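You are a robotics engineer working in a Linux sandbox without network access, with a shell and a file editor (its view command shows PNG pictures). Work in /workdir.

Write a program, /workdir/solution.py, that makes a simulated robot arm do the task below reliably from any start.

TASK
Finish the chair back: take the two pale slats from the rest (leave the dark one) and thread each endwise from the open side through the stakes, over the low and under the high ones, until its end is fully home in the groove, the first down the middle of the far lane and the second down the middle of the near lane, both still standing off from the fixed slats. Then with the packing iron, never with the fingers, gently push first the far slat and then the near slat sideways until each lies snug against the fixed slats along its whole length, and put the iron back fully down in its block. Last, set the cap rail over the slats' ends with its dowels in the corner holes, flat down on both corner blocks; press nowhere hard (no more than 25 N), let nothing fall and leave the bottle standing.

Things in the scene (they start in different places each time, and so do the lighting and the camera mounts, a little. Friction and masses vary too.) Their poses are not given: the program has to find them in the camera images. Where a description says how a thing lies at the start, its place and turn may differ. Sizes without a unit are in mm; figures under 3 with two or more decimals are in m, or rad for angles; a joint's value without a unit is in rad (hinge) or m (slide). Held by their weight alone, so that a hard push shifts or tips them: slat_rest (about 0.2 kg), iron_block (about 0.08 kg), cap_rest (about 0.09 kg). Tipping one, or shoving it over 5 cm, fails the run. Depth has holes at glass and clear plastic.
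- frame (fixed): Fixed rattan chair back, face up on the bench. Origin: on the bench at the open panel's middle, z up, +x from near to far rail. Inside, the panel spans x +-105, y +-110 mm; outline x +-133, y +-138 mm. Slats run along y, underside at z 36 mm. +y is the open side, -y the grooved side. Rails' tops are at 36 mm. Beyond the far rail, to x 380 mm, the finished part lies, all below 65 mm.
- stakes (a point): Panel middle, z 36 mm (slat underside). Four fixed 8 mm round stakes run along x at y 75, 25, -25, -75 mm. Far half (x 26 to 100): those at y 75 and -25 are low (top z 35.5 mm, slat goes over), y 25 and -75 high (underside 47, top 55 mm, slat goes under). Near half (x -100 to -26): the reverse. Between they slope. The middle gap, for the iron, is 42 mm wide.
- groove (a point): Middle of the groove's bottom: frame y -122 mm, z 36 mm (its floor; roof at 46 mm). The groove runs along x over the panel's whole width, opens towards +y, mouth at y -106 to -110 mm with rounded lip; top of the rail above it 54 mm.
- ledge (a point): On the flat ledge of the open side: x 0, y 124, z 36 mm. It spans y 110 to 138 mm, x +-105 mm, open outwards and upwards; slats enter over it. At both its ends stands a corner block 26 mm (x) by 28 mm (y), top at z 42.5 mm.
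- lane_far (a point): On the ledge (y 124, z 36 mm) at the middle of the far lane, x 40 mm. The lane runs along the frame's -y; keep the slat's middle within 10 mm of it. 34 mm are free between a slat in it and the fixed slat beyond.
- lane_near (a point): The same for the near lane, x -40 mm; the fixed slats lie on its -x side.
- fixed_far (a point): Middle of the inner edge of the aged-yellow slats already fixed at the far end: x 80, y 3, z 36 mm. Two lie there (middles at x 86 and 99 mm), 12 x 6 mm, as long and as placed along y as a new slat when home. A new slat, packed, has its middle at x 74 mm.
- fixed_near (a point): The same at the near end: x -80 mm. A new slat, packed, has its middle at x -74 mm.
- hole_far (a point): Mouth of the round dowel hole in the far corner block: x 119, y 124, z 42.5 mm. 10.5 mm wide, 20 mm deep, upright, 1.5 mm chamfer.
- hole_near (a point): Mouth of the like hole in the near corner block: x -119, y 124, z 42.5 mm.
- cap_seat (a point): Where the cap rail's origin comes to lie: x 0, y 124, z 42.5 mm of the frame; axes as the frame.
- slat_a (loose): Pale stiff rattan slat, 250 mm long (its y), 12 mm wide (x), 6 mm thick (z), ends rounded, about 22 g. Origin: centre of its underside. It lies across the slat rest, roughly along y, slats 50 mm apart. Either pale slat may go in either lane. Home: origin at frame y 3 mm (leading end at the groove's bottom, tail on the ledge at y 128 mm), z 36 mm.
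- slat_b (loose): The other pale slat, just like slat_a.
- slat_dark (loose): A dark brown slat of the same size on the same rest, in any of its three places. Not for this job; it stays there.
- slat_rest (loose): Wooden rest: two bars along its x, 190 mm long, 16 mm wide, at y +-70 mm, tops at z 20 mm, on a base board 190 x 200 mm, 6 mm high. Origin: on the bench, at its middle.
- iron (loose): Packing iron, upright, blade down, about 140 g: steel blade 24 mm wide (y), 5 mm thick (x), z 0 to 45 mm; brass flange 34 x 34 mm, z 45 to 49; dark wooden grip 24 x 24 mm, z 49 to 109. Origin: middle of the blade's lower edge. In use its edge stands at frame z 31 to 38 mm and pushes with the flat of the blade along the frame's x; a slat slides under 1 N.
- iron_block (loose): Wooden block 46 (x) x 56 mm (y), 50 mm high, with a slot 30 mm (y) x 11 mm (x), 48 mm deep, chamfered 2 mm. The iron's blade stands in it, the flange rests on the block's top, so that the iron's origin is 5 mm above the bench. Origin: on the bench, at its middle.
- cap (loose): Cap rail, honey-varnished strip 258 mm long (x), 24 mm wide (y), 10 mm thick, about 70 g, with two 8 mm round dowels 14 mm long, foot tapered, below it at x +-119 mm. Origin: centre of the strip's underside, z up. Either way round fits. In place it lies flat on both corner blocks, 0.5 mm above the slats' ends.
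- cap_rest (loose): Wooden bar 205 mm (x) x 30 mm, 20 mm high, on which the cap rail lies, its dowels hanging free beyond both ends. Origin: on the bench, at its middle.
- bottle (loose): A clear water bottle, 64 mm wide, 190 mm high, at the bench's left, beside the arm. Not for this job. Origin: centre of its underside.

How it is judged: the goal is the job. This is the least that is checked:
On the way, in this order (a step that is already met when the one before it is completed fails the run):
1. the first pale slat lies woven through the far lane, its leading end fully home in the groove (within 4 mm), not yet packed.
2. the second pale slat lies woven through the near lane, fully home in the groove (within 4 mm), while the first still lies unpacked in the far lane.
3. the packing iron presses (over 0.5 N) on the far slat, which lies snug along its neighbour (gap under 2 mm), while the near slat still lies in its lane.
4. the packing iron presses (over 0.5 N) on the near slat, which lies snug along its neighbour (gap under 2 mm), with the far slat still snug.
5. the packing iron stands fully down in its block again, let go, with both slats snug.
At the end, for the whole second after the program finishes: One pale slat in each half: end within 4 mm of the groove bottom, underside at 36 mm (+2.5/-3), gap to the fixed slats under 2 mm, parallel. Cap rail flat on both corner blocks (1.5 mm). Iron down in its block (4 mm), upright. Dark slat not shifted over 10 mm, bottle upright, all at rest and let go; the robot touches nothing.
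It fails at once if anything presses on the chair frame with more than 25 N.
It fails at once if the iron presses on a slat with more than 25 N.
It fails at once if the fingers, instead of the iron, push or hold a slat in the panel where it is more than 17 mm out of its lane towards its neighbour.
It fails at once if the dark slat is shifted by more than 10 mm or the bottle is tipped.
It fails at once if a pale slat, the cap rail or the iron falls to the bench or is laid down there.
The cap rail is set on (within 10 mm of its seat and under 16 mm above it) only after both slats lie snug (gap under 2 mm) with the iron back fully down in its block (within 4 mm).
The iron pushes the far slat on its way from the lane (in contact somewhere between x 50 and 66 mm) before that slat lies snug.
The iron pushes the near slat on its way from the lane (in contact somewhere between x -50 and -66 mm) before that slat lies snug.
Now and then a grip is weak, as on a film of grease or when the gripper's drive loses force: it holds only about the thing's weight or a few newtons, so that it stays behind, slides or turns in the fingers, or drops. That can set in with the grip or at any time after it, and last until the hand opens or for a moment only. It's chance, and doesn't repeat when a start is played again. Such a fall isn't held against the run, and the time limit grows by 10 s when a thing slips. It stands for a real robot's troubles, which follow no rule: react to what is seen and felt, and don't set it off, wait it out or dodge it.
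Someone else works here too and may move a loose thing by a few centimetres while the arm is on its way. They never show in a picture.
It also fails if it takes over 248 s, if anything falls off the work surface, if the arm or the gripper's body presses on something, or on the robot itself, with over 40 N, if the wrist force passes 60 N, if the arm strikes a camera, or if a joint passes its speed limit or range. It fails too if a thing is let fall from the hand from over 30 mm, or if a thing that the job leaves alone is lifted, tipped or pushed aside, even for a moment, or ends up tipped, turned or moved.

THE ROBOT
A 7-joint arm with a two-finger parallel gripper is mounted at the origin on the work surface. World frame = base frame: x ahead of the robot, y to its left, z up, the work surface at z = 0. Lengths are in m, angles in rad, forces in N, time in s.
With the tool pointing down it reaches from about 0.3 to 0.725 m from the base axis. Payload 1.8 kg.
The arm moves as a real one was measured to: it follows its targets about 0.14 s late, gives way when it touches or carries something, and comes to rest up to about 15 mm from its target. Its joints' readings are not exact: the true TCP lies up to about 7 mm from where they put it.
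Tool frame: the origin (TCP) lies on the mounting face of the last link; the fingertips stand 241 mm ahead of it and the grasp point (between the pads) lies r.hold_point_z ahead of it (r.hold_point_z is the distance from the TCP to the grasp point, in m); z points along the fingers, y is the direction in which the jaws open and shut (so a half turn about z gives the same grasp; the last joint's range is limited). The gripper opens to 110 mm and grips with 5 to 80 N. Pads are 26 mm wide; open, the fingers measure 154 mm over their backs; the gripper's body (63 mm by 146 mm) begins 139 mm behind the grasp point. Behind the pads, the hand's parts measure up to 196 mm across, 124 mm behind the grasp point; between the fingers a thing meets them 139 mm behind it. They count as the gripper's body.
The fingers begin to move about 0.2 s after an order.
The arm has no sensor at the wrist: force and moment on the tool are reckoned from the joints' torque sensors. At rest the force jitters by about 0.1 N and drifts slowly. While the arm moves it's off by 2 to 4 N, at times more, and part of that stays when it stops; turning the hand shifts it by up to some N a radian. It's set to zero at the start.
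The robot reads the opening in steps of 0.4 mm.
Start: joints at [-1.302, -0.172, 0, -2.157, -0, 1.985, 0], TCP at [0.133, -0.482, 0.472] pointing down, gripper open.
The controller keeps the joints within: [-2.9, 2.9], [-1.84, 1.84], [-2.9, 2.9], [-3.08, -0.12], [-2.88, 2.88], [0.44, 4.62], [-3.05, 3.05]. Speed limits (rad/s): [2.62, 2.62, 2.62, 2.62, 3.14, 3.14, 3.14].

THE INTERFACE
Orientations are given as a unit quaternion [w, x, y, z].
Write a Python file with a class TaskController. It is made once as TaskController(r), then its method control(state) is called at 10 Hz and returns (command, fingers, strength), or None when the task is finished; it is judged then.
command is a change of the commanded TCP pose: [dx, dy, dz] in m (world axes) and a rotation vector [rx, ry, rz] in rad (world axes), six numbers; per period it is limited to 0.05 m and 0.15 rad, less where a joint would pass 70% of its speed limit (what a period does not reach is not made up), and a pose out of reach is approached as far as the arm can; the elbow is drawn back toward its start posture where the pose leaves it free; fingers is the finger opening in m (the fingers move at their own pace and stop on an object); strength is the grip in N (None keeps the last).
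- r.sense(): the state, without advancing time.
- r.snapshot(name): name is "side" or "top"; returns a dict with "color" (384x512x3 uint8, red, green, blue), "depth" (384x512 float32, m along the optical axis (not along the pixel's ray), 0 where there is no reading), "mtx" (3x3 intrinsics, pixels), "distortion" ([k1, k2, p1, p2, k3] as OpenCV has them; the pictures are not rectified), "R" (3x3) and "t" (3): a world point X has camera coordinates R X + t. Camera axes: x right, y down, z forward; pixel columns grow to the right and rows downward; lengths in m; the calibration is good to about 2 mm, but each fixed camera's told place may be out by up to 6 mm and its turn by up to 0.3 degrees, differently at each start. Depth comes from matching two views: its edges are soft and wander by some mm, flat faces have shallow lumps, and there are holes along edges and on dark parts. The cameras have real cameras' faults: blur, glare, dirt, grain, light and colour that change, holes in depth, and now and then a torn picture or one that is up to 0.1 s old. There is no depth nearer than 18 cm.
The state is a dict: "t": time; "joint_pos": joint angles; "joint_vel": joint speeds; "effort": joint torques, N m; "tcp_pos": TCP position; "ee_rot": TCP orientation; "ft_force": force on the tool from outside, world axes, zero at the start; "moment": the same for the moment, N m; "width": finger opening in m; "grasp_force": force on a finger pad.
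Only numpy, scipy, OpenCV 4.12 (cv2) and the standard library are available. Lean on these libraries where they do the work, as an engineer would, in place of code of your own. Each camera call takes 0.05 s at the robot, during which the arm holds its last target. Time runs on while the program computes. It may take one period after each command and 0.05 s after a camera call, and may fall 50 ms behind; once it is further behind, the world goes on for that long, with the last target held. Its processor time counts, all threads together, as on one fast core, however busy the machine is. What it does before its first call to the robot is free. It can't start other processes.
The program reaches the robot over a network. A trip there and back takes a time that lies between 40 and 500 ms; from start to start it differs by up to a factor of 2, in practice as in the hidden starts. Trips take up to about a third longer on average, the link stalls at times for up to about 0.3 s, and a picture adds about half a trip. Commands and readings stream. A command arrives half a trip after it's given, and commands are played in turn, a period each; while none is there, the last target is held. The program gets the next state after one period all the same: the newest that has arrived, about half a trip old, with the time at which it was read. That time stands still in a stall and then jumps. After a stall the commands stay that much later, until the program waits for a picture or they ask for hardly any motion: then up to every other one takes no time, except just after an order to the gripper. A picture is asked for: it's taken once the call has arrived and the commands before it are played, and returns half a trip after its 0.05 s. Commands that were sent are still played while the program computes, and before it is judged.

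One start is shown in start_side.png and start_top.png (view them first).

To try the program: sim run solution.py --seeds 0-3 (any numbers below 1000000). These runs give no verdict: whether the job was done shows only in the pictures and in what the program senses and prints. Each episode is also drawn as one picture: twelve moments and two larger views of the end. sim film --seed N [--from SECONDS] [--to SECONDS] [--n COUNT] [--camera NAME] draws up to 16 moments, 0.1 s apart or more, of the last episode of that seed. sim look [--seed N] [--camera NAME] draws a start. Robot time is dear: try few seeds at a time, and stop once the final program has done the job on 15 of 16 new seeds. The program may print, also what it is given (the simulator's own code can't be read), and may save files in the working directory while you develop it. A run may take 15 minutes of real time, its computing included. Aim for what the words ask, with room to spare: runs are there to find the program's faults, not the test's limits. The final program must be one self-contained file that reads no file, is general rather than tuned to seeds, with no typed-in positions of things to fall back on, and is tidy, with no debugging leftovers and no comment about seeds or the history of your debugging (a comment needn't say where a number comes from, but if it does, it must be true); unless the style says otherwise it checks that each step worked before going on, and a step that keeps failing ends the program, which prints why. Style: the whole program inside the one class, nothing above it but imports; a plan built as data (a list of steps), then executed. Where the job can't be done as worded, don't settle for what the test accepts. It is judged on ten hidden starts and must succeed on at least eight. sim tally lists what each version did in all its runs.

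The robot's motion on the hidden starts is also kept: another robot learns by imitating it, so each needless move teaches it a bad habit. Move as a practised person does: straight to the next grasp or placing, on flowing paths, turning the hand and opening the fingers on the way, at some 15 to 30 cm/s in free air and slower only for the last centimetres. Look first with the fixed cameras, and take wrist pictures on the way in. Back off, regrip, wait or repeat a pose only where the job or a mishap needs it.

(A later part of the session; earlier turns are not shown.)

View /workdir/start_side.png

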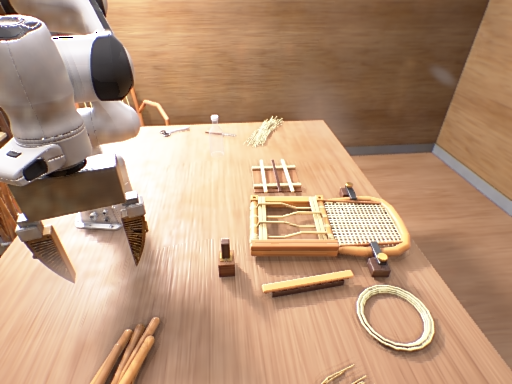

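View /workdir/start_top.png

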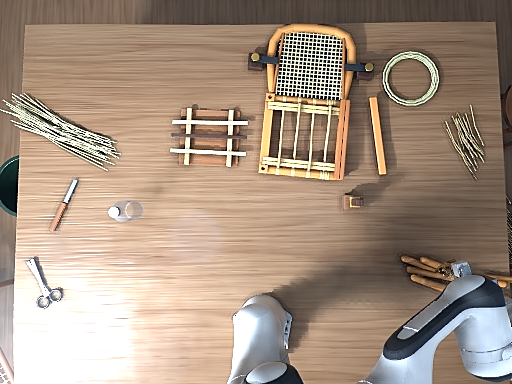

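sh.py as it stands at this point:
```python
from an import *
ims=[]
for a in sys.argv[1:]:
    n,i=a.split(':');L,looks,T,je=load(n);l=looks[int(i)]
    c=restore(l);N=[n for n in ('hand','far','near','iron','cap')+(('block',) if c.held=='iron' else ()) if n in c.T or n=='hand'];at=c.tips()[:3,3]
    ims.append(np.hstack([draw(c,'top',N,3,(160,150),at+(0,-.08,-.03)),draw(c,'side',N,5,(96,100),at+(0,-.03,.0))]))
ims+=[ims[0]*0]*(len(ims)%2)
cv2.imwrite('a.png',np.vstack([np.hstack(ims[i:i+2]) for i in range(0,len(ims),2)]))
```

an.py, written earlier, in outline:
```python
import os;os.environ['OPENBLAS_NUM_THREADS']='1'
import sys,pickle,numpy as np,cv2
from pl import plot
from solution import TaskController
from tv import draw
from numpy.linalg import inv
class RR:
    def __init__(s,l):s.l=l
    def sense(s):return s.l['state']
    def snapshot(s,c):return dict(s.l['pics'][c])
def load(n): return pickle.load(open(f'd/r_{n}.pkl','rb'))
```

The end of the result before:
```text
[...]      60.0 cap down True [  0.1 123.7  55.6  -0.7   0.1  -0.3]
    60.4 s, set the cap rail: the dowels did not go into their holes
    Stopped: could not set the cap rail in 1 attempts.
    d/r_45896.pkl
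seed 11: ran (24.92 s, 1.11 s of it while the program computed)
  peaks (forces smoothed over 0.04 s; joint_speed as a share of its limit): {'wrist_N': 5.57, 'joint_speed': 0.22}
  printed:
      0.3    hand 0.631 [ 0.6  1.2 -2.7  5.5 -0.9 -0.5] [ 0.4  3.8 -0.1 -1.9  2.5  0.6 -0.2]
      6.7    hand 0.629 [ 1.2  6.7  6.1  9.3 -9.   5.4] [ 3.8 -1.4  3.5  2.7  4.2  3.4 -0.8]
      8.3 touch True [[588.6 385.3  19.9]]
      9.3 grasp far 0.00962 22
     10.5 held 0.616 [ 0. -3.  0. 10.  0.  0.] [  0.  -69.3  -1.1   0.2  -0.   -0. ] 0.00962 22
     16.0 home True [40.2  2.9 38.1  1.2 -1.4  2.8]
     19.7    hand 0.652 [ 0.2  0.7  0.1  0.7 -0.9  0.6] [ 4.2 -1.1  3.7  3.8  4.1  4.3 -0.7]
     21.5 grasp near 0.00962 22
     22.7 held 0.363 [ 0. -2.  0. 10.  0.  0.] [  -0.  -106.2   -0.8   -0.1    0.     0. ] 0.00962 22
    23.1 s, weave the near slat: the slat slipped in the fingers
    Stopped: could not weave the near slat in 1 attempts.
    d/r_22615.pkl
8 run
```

```bash
cd /workdir; python3 sh.py 6912:2 6912:-1 17060:-3 17060:-1 8079:5 8079:-1 22615:-1 3809:-1; python3 -c "
from an import *
for n,a,b in ((6912,8.8,11),(17060,32,36),(8079,33,36),(8079,46,49)):
  for l in load(n)[0]:
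    s=l['st']
    if a<s['t']<b: print('%.1f %.1f %.1f z%.1f'%(s['t'],s['width']*1e3,s['grasp_force'],l['tips'][2,3]*1e3),end=' | ')
  print()
"
cat > hv.py <<'E'
from an import *
import glob
out=[];Z=0;n=0
# mean rectified hand, aligned on the finger fit, start + iron hover; top view with cap
for k,cam in ((0,'side'),(5,'side'),(1,'side')):
  acc=[]
  for f in glob.glob('d/r_*.pkl'):
    looks=pickle.load(open(f,'rb'))[1]
    if len(looks)<8: continue
    l=dict(looks[k]);l['T']=looks[k+1]['T'];l['P']=looks[k+1]['P'];c=restore(l);c.joint_error=np.zeros(7);c.P[:]=0;c.P[-7:,-7:]=np.eye(7)*.01**2;c.see_hand()
    z,x=np.mgrid[.26:-.015:-.00033333,-.09:.09:.00033333]
    X=c.apply(c.tips(),np.stack([x,np.where(z>.15,-.025,-.013),z],-1)[::3,::3])
    acc.append(c.colours(cam,c.project(cam,X)[0]))
  im=cv2.warpAffine(np.clip(np.mean(acc,0)[:,:,::-1],0,255).astype('u1'),np.array([[5.,0,0],[0,5,0]]),(900,1375),flags=cv2.INTER_CUBIC)
  for k in range(-80,81,20):cv2.line(im,((k+90)*5,0),((k+90)*5,1400),(255,255,0));cv2.putText(im,str(k),((k+90)*5,12),0,.4,(0,255,0))
  for k in range(0,260,20):cv2.line(im,(0,(260-k)*5),(900,(260-k)*5),(255,255,0));cv2.putText(im,str(k),(0,(260-k)*5),0,.4,(0,255,0))
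  out.append(im)
cv2.imwrite('p.png',np.hstack(out[1:]))
E
python3 hv.py
```

View /workdir/a.png

View /workdir/p.png

```text
8.9 35.9 0.0 z21.0 | 9.0 13.7 0.0 z20.9 | 9.1 9.6 22.0 z20.9 | 9.2 9.6 22.0 z21.0 | 9.3 9.6 22.0 z21.2 | 9.4 8.9 12.1 z23.3 | 9.5 11.5 1.9 z28.7 | 9.6 11.5 1.8 z36.6 | 9.7 7.0 22.0 z44.5 | 9.8 7.0 22.0 z49.9 | 9.9 7.0 22.0 z52.2 | 10.4 7.0 22.0 z52.2 | 10.5 7.0 22.0 z52.2 | 10.6 7.0 22.0 z52.2 | 10.7 7.0 22.0 z52.1 | 10.8 7.0 22.0 z52.1 | 10.9 7.0 22.0 z52.4 | 
32.3 50.0 0.0 z128.9 | 32.4 50.0 0.0 z128.9 | 32.5 50.0 0.0 z129.3 | 32.6 50.0 0.0 z129.9 | 32.7 50.0 0.0 z129.8 | 32.8 50.0 0.0 z127.7 | 32.9 50.0 0.0 z122.9 | 33.0 50.0 0.0 z116.1 | 33.1 50.0 0.0 z107.4 | 33.2 50.0 0.0 z97.5 | 33.3 50.0 0.0 z87.9 | 33.4 50.0 0.0 z79.9 | 33.5 50.0 0.0 z74.4 | 33.6 50.0 0.0 z71.6 | 33.7 50.0 0.0 z70.8 | 33.8 50.0 0.0 z70.8 | 33.9 50.0 0.0 z70.8 | 34.0 50.0 0.0 z70.8 | 34.1 38.5 0.0 z70.7 | 34.2 7.4 0.9 z70.6 | 34.3 1.1 2.8 z70.4 | 34.9 0.4 2.6 z70.3 | 
33.1 50.0 0.0 z130.6 | 33.2 50.0 0.0 z130.6 | 33.3 50.0 0.0 z130.6 | 33.4 50.0 0.0 z130.6 | 33.5 50.0 0.0 z130.6 | 33.6 50.0 0.0 z130.7 | 33.7 50.0 0.0 z130.7 | 33.8 50.0 0.0 z130.8 | 33.9 50.0 0.0 z130.8 | 34.0 50.0 0.0 z130.8 | 34.1 50.0 0.0 z129.9 | 34.2 50.0 0.0 z126.9 | 34.3 50.0 0.0 z120.9 | 34.4 50.0 0.0 z112.4 | 34.5 50.0 0.0 z102.4 | 34.6 50.0 0.0 z92.1 | 34.7 50.0 0.0 z83.0 | 34.8 50.0 0.0 z76.2 | 34.9 50.0 0.0 z72.1 | 35.0 50.0 0.0 z70.5 | 35.1 50.0 0.0 z70.4 | 35.2 50.0 0.0 z70.4 | 35.3 50.0 0.0 z70.5 | 35.4 50.0 0.0 z70.5 | 35.5 30.0 0.0 z70.4 | 35.6 22.2 39.7 z70.4 | 35.7 22.2 39.7 z70.4 | 35.8 22.2 39.7 z70.4 | 35.9 22.2 39.7 z71.9 | 36.0 22.2 39.7 z76.9 | 
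46.1 22.6 27.2 z154.0 | 46.2 22.6 27.2 z153.4 | 46.3 22.6 27.2 z152.8 | 46.4 22.6 27.2 z152.2 | 46.5 22.6 27.2 z151.4 | 46.6 22.6 27.2 z150.2 | 46.7 22.6 27.2 z148.1 | 46.8 22.6 27.2 z144.7 | 46.9 22.6 27.2 z140.1 | 47.0 22.6 27.2 z135.1 | 47.1 22.6 27.2 z130.9 | 47.2 22.6 27.2 z128.4 | 47.3 22.6 27.2 z127.5 | 47.9 22.6 27.2 z127.5 | 48.0 22.6 27.2 z127.5 | 48.1 22.6 27.2 z127.2 | 48.2 22.6 27.2 z126.1 | 48.3 22.6 27.2 z124.2 | 48.4 22.6 27.2 z121.4 | 48.5 22.6 27.2 z118.2 | 48.6 22.6 27.2 z110.7 |
```

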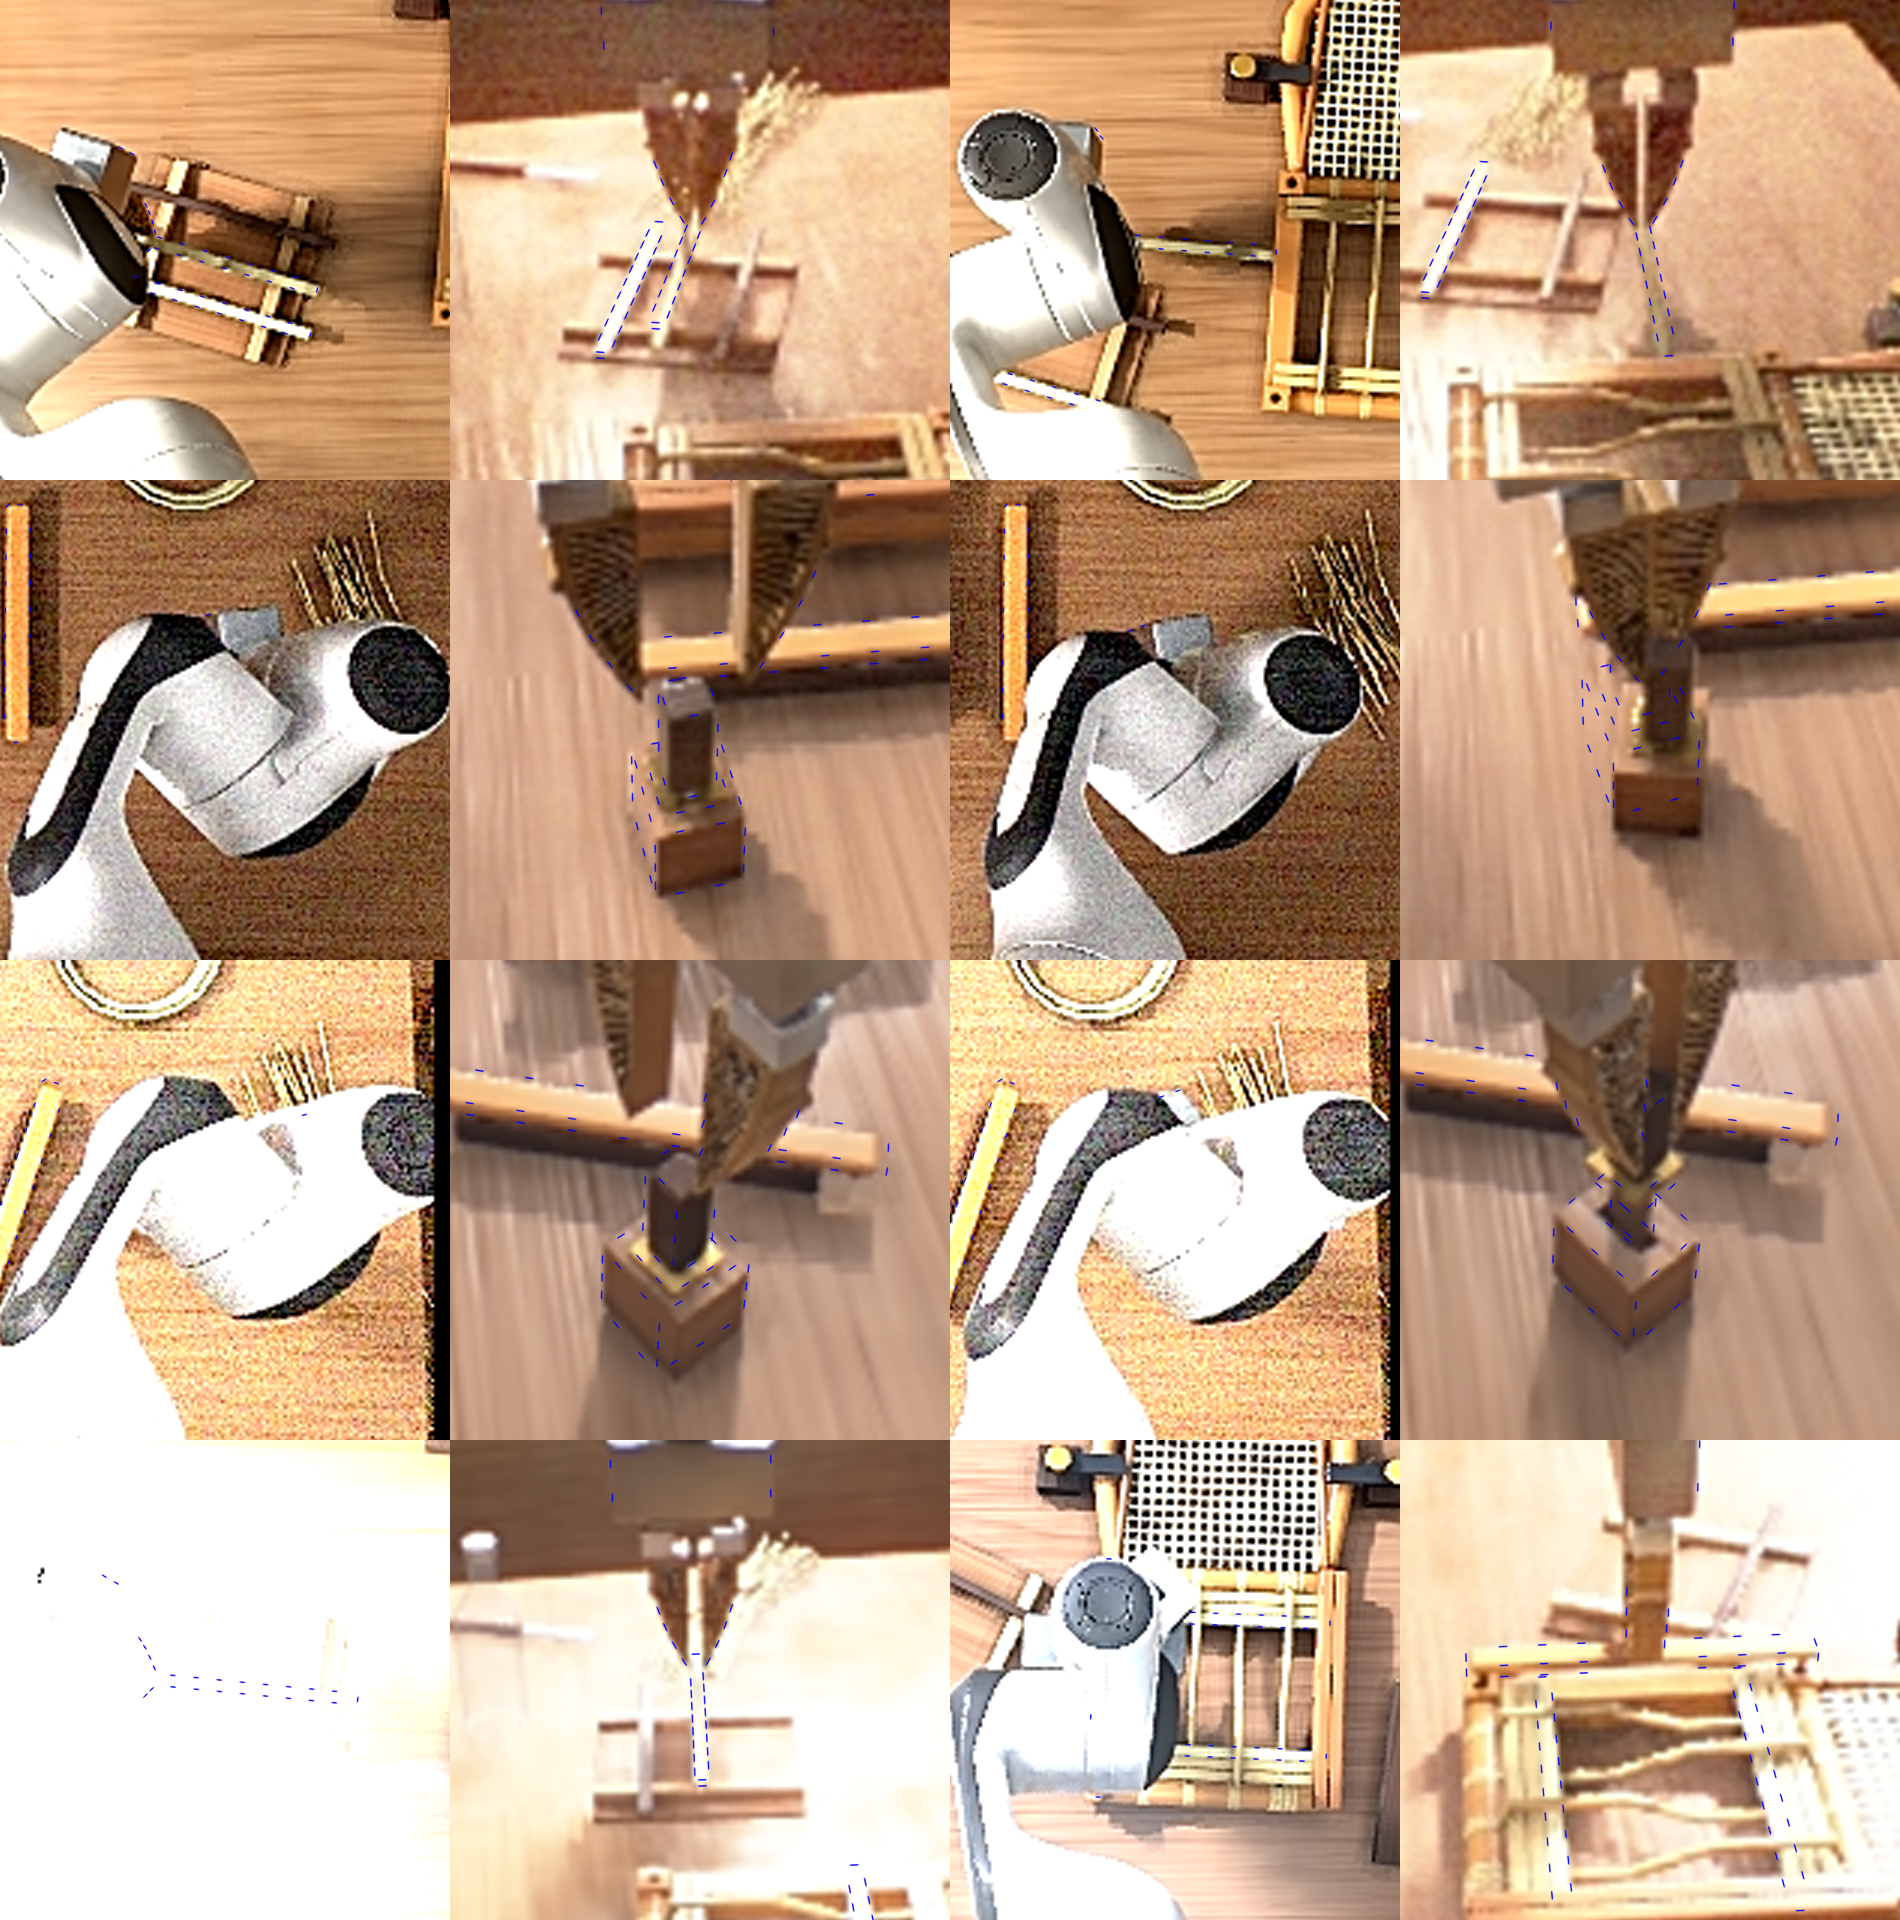

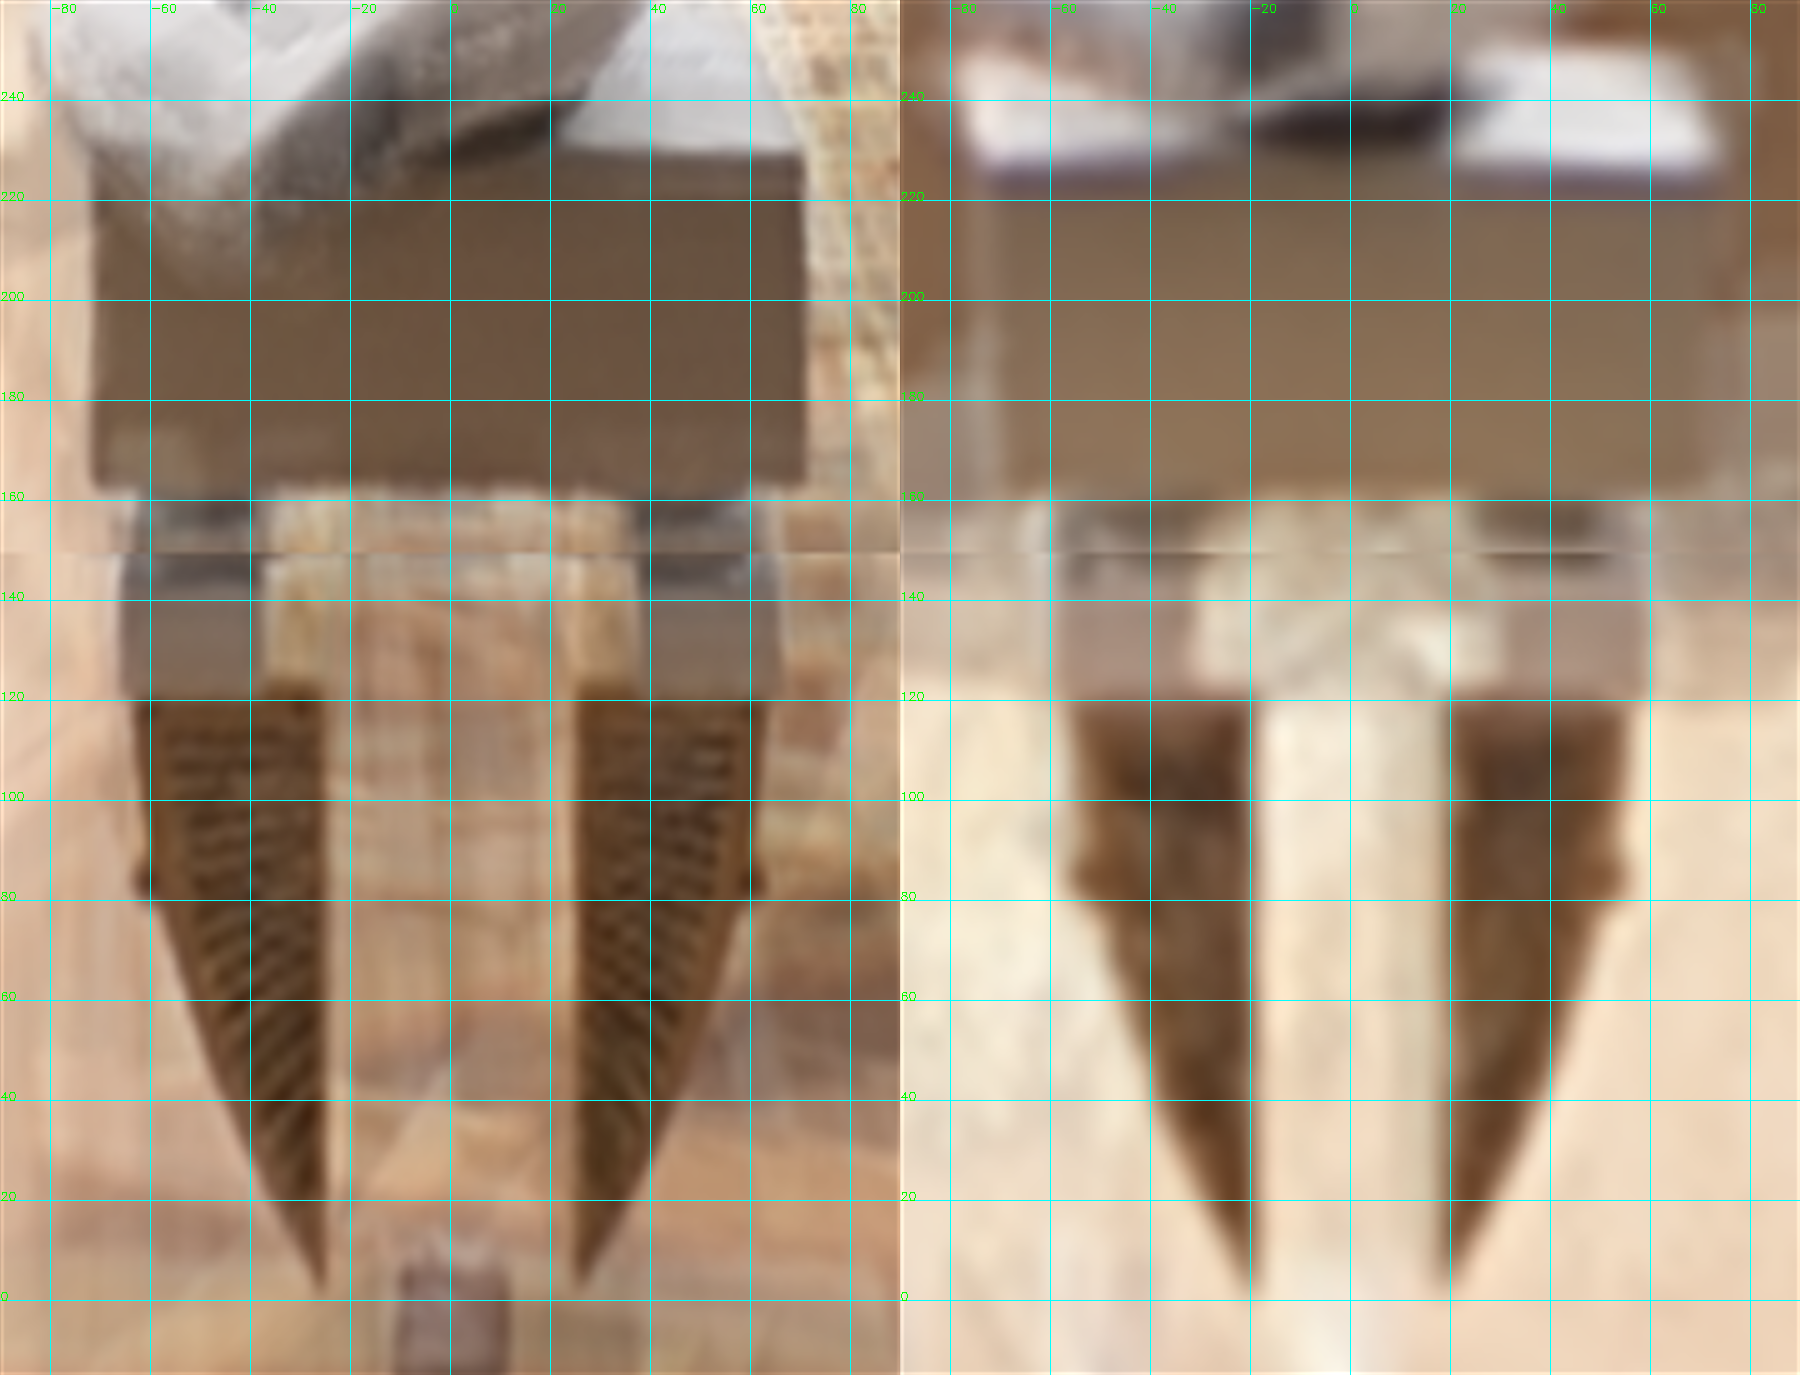

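```bash
cd /workdir; python3 -c "
from an import *
for n in (17060,8079):
  L,K,T,je=load(n)
  for l in K[4:]: print(l['state']['t'],l['T']['iron'][:3,3]*1e3,np.degrees(TaskController.yaw_of(l['T']['iron'])))
L=load(17060)[0]
for l in L:
  if l['st']['t']>32.5:print(l['st']['t'],l['st']['ft_force'],l['tips'][:3,3]*1e3)
print([(round(l['st']['t'],1),round(l['st']['grasp_force'],1)) for l in load(8079)[0] if l['st']['t']>35][::3])
"; sim film --seed 6 --from 32.4 --to 34.6 --n 12 --camera side
```

```text
22.8667 [ 449.8 -414.2    5. ] 5.810893463153152
32.0833 [ 449.8 -414.2    5. ] 5.810893463153152
34.8417 [ 451.4 -390.6    5. ] 10.405027901616648
35.4583 [ 451.4 -390.6    5. ] 10.405027901616648
22.4167 [ 485.  -465.3    5.2] -62.53288521258271
31.6667 [ 485.  -465.3    5.2] -62.53288521258271
47.7167 [  0.    0.  -65.4] 0.0
49.0417 [  0.    0.  -65.4] 0.0
49.5917 [  0.    0.  -65.4] 0.0
32.525 [-1.9 -0.3  0.1] [ 449.4 -412.   129.3]
32.625 [-2.1 -0.7  0.1] [ 449.8 -409.1  129.9]
32.725 [-1.1 -0.7  0.6] [ 450.4 -404.2  129.8]
32.825 [-0.   0.8  1.1] [ 451.1 -398.6  127.7]
32.925 [-0.1  0.5  0.5] [ 451.8 -393.9  122.9]
33.025 [-0.5  0.4  0.4] [ 451.9 -390.5  116.1]
33.125 [-0.4  0.1  0.3] [ 451.6 -389.2  107.4]
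33.225 [-1.   0.2  0.2] [ 451.1 -389.2   97.5]
33.325 [-0.7 -0.2  0.5] [ 450.6 -389.5   87.9]
33.425 [-0.2 -0.4  0.9] [ 450.3 -389.8   79.9]
33.525 [ 0.2 -0.6  0.9] [ 450.2 -390.    74.4]
33.625 [-0.2 -0.7  1.1] [ 450.5 -390.2   71.6]
33.725 [-0.6 -0.4  1.6] [ 450.8 -390.3   70.8]
33.825 [-0.6 -0.6  1.9] [ 451.2 -390.4   70.8]
33.925 [-0.6 -0.6  2.1] [ 451.4 -390.5   70.8]
34.025 [-0.4 -0.5  2. ] [ 451.6 -390.5   70.8]
34.125 [-0.4 -0.6  2. ] [ 451.6 -390.5   70.7]
34.225 [-0.6  0.4  0.9] [ 451.  -391.    70.6]
34.325 [-0.1  0.5  1.7] [ 452.1 -389.6   70.4]
34.9417 [-0.4  0.6  0.9] [ 452.6 -388.9   70.3]
[(35.1, 0.0), (35.4, 0.0), (35.7, 39.7), (36.0, 39.7), (36.3, 35.5), (36.6, 27.2), (36.9, 27.2), (37.2, 27.2), (37.5, 27.2), (37.8, 27.2), (38.1, 27.2), (38.4, 27.2), (38.7, 27.2), (39.0, 27.2), (39.3, 27.2), (39.6, 27.2), (39.9, 27.2), (40.2, 27.2), (40.5, 27.2), (40.8, 27.2), (41.1, 27.2), (41.4, 27.2), (41.7, 27.2), (42.0, 27.2), (42.3, 27.2), (42.6, 27.2), (42.9, 27.2), (43.2, 27.2), (43.5, 27.2), (43.8, 27.2), (44.1, 27.2), (44.4, 27.2), (44.7, 27.2), (45.0, 27.2), (45.3, 27.2), (45.6, 27.2), (45.9, 27.2), (46.2, 27.2), (46.5, 27.2), (46.8, 27.2), (47.1, 27.2), (47.9, 27.2), (48.2, 27.2), (48.5, 27.2)]
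picture: /workdir/pics/part_0_6.png
```

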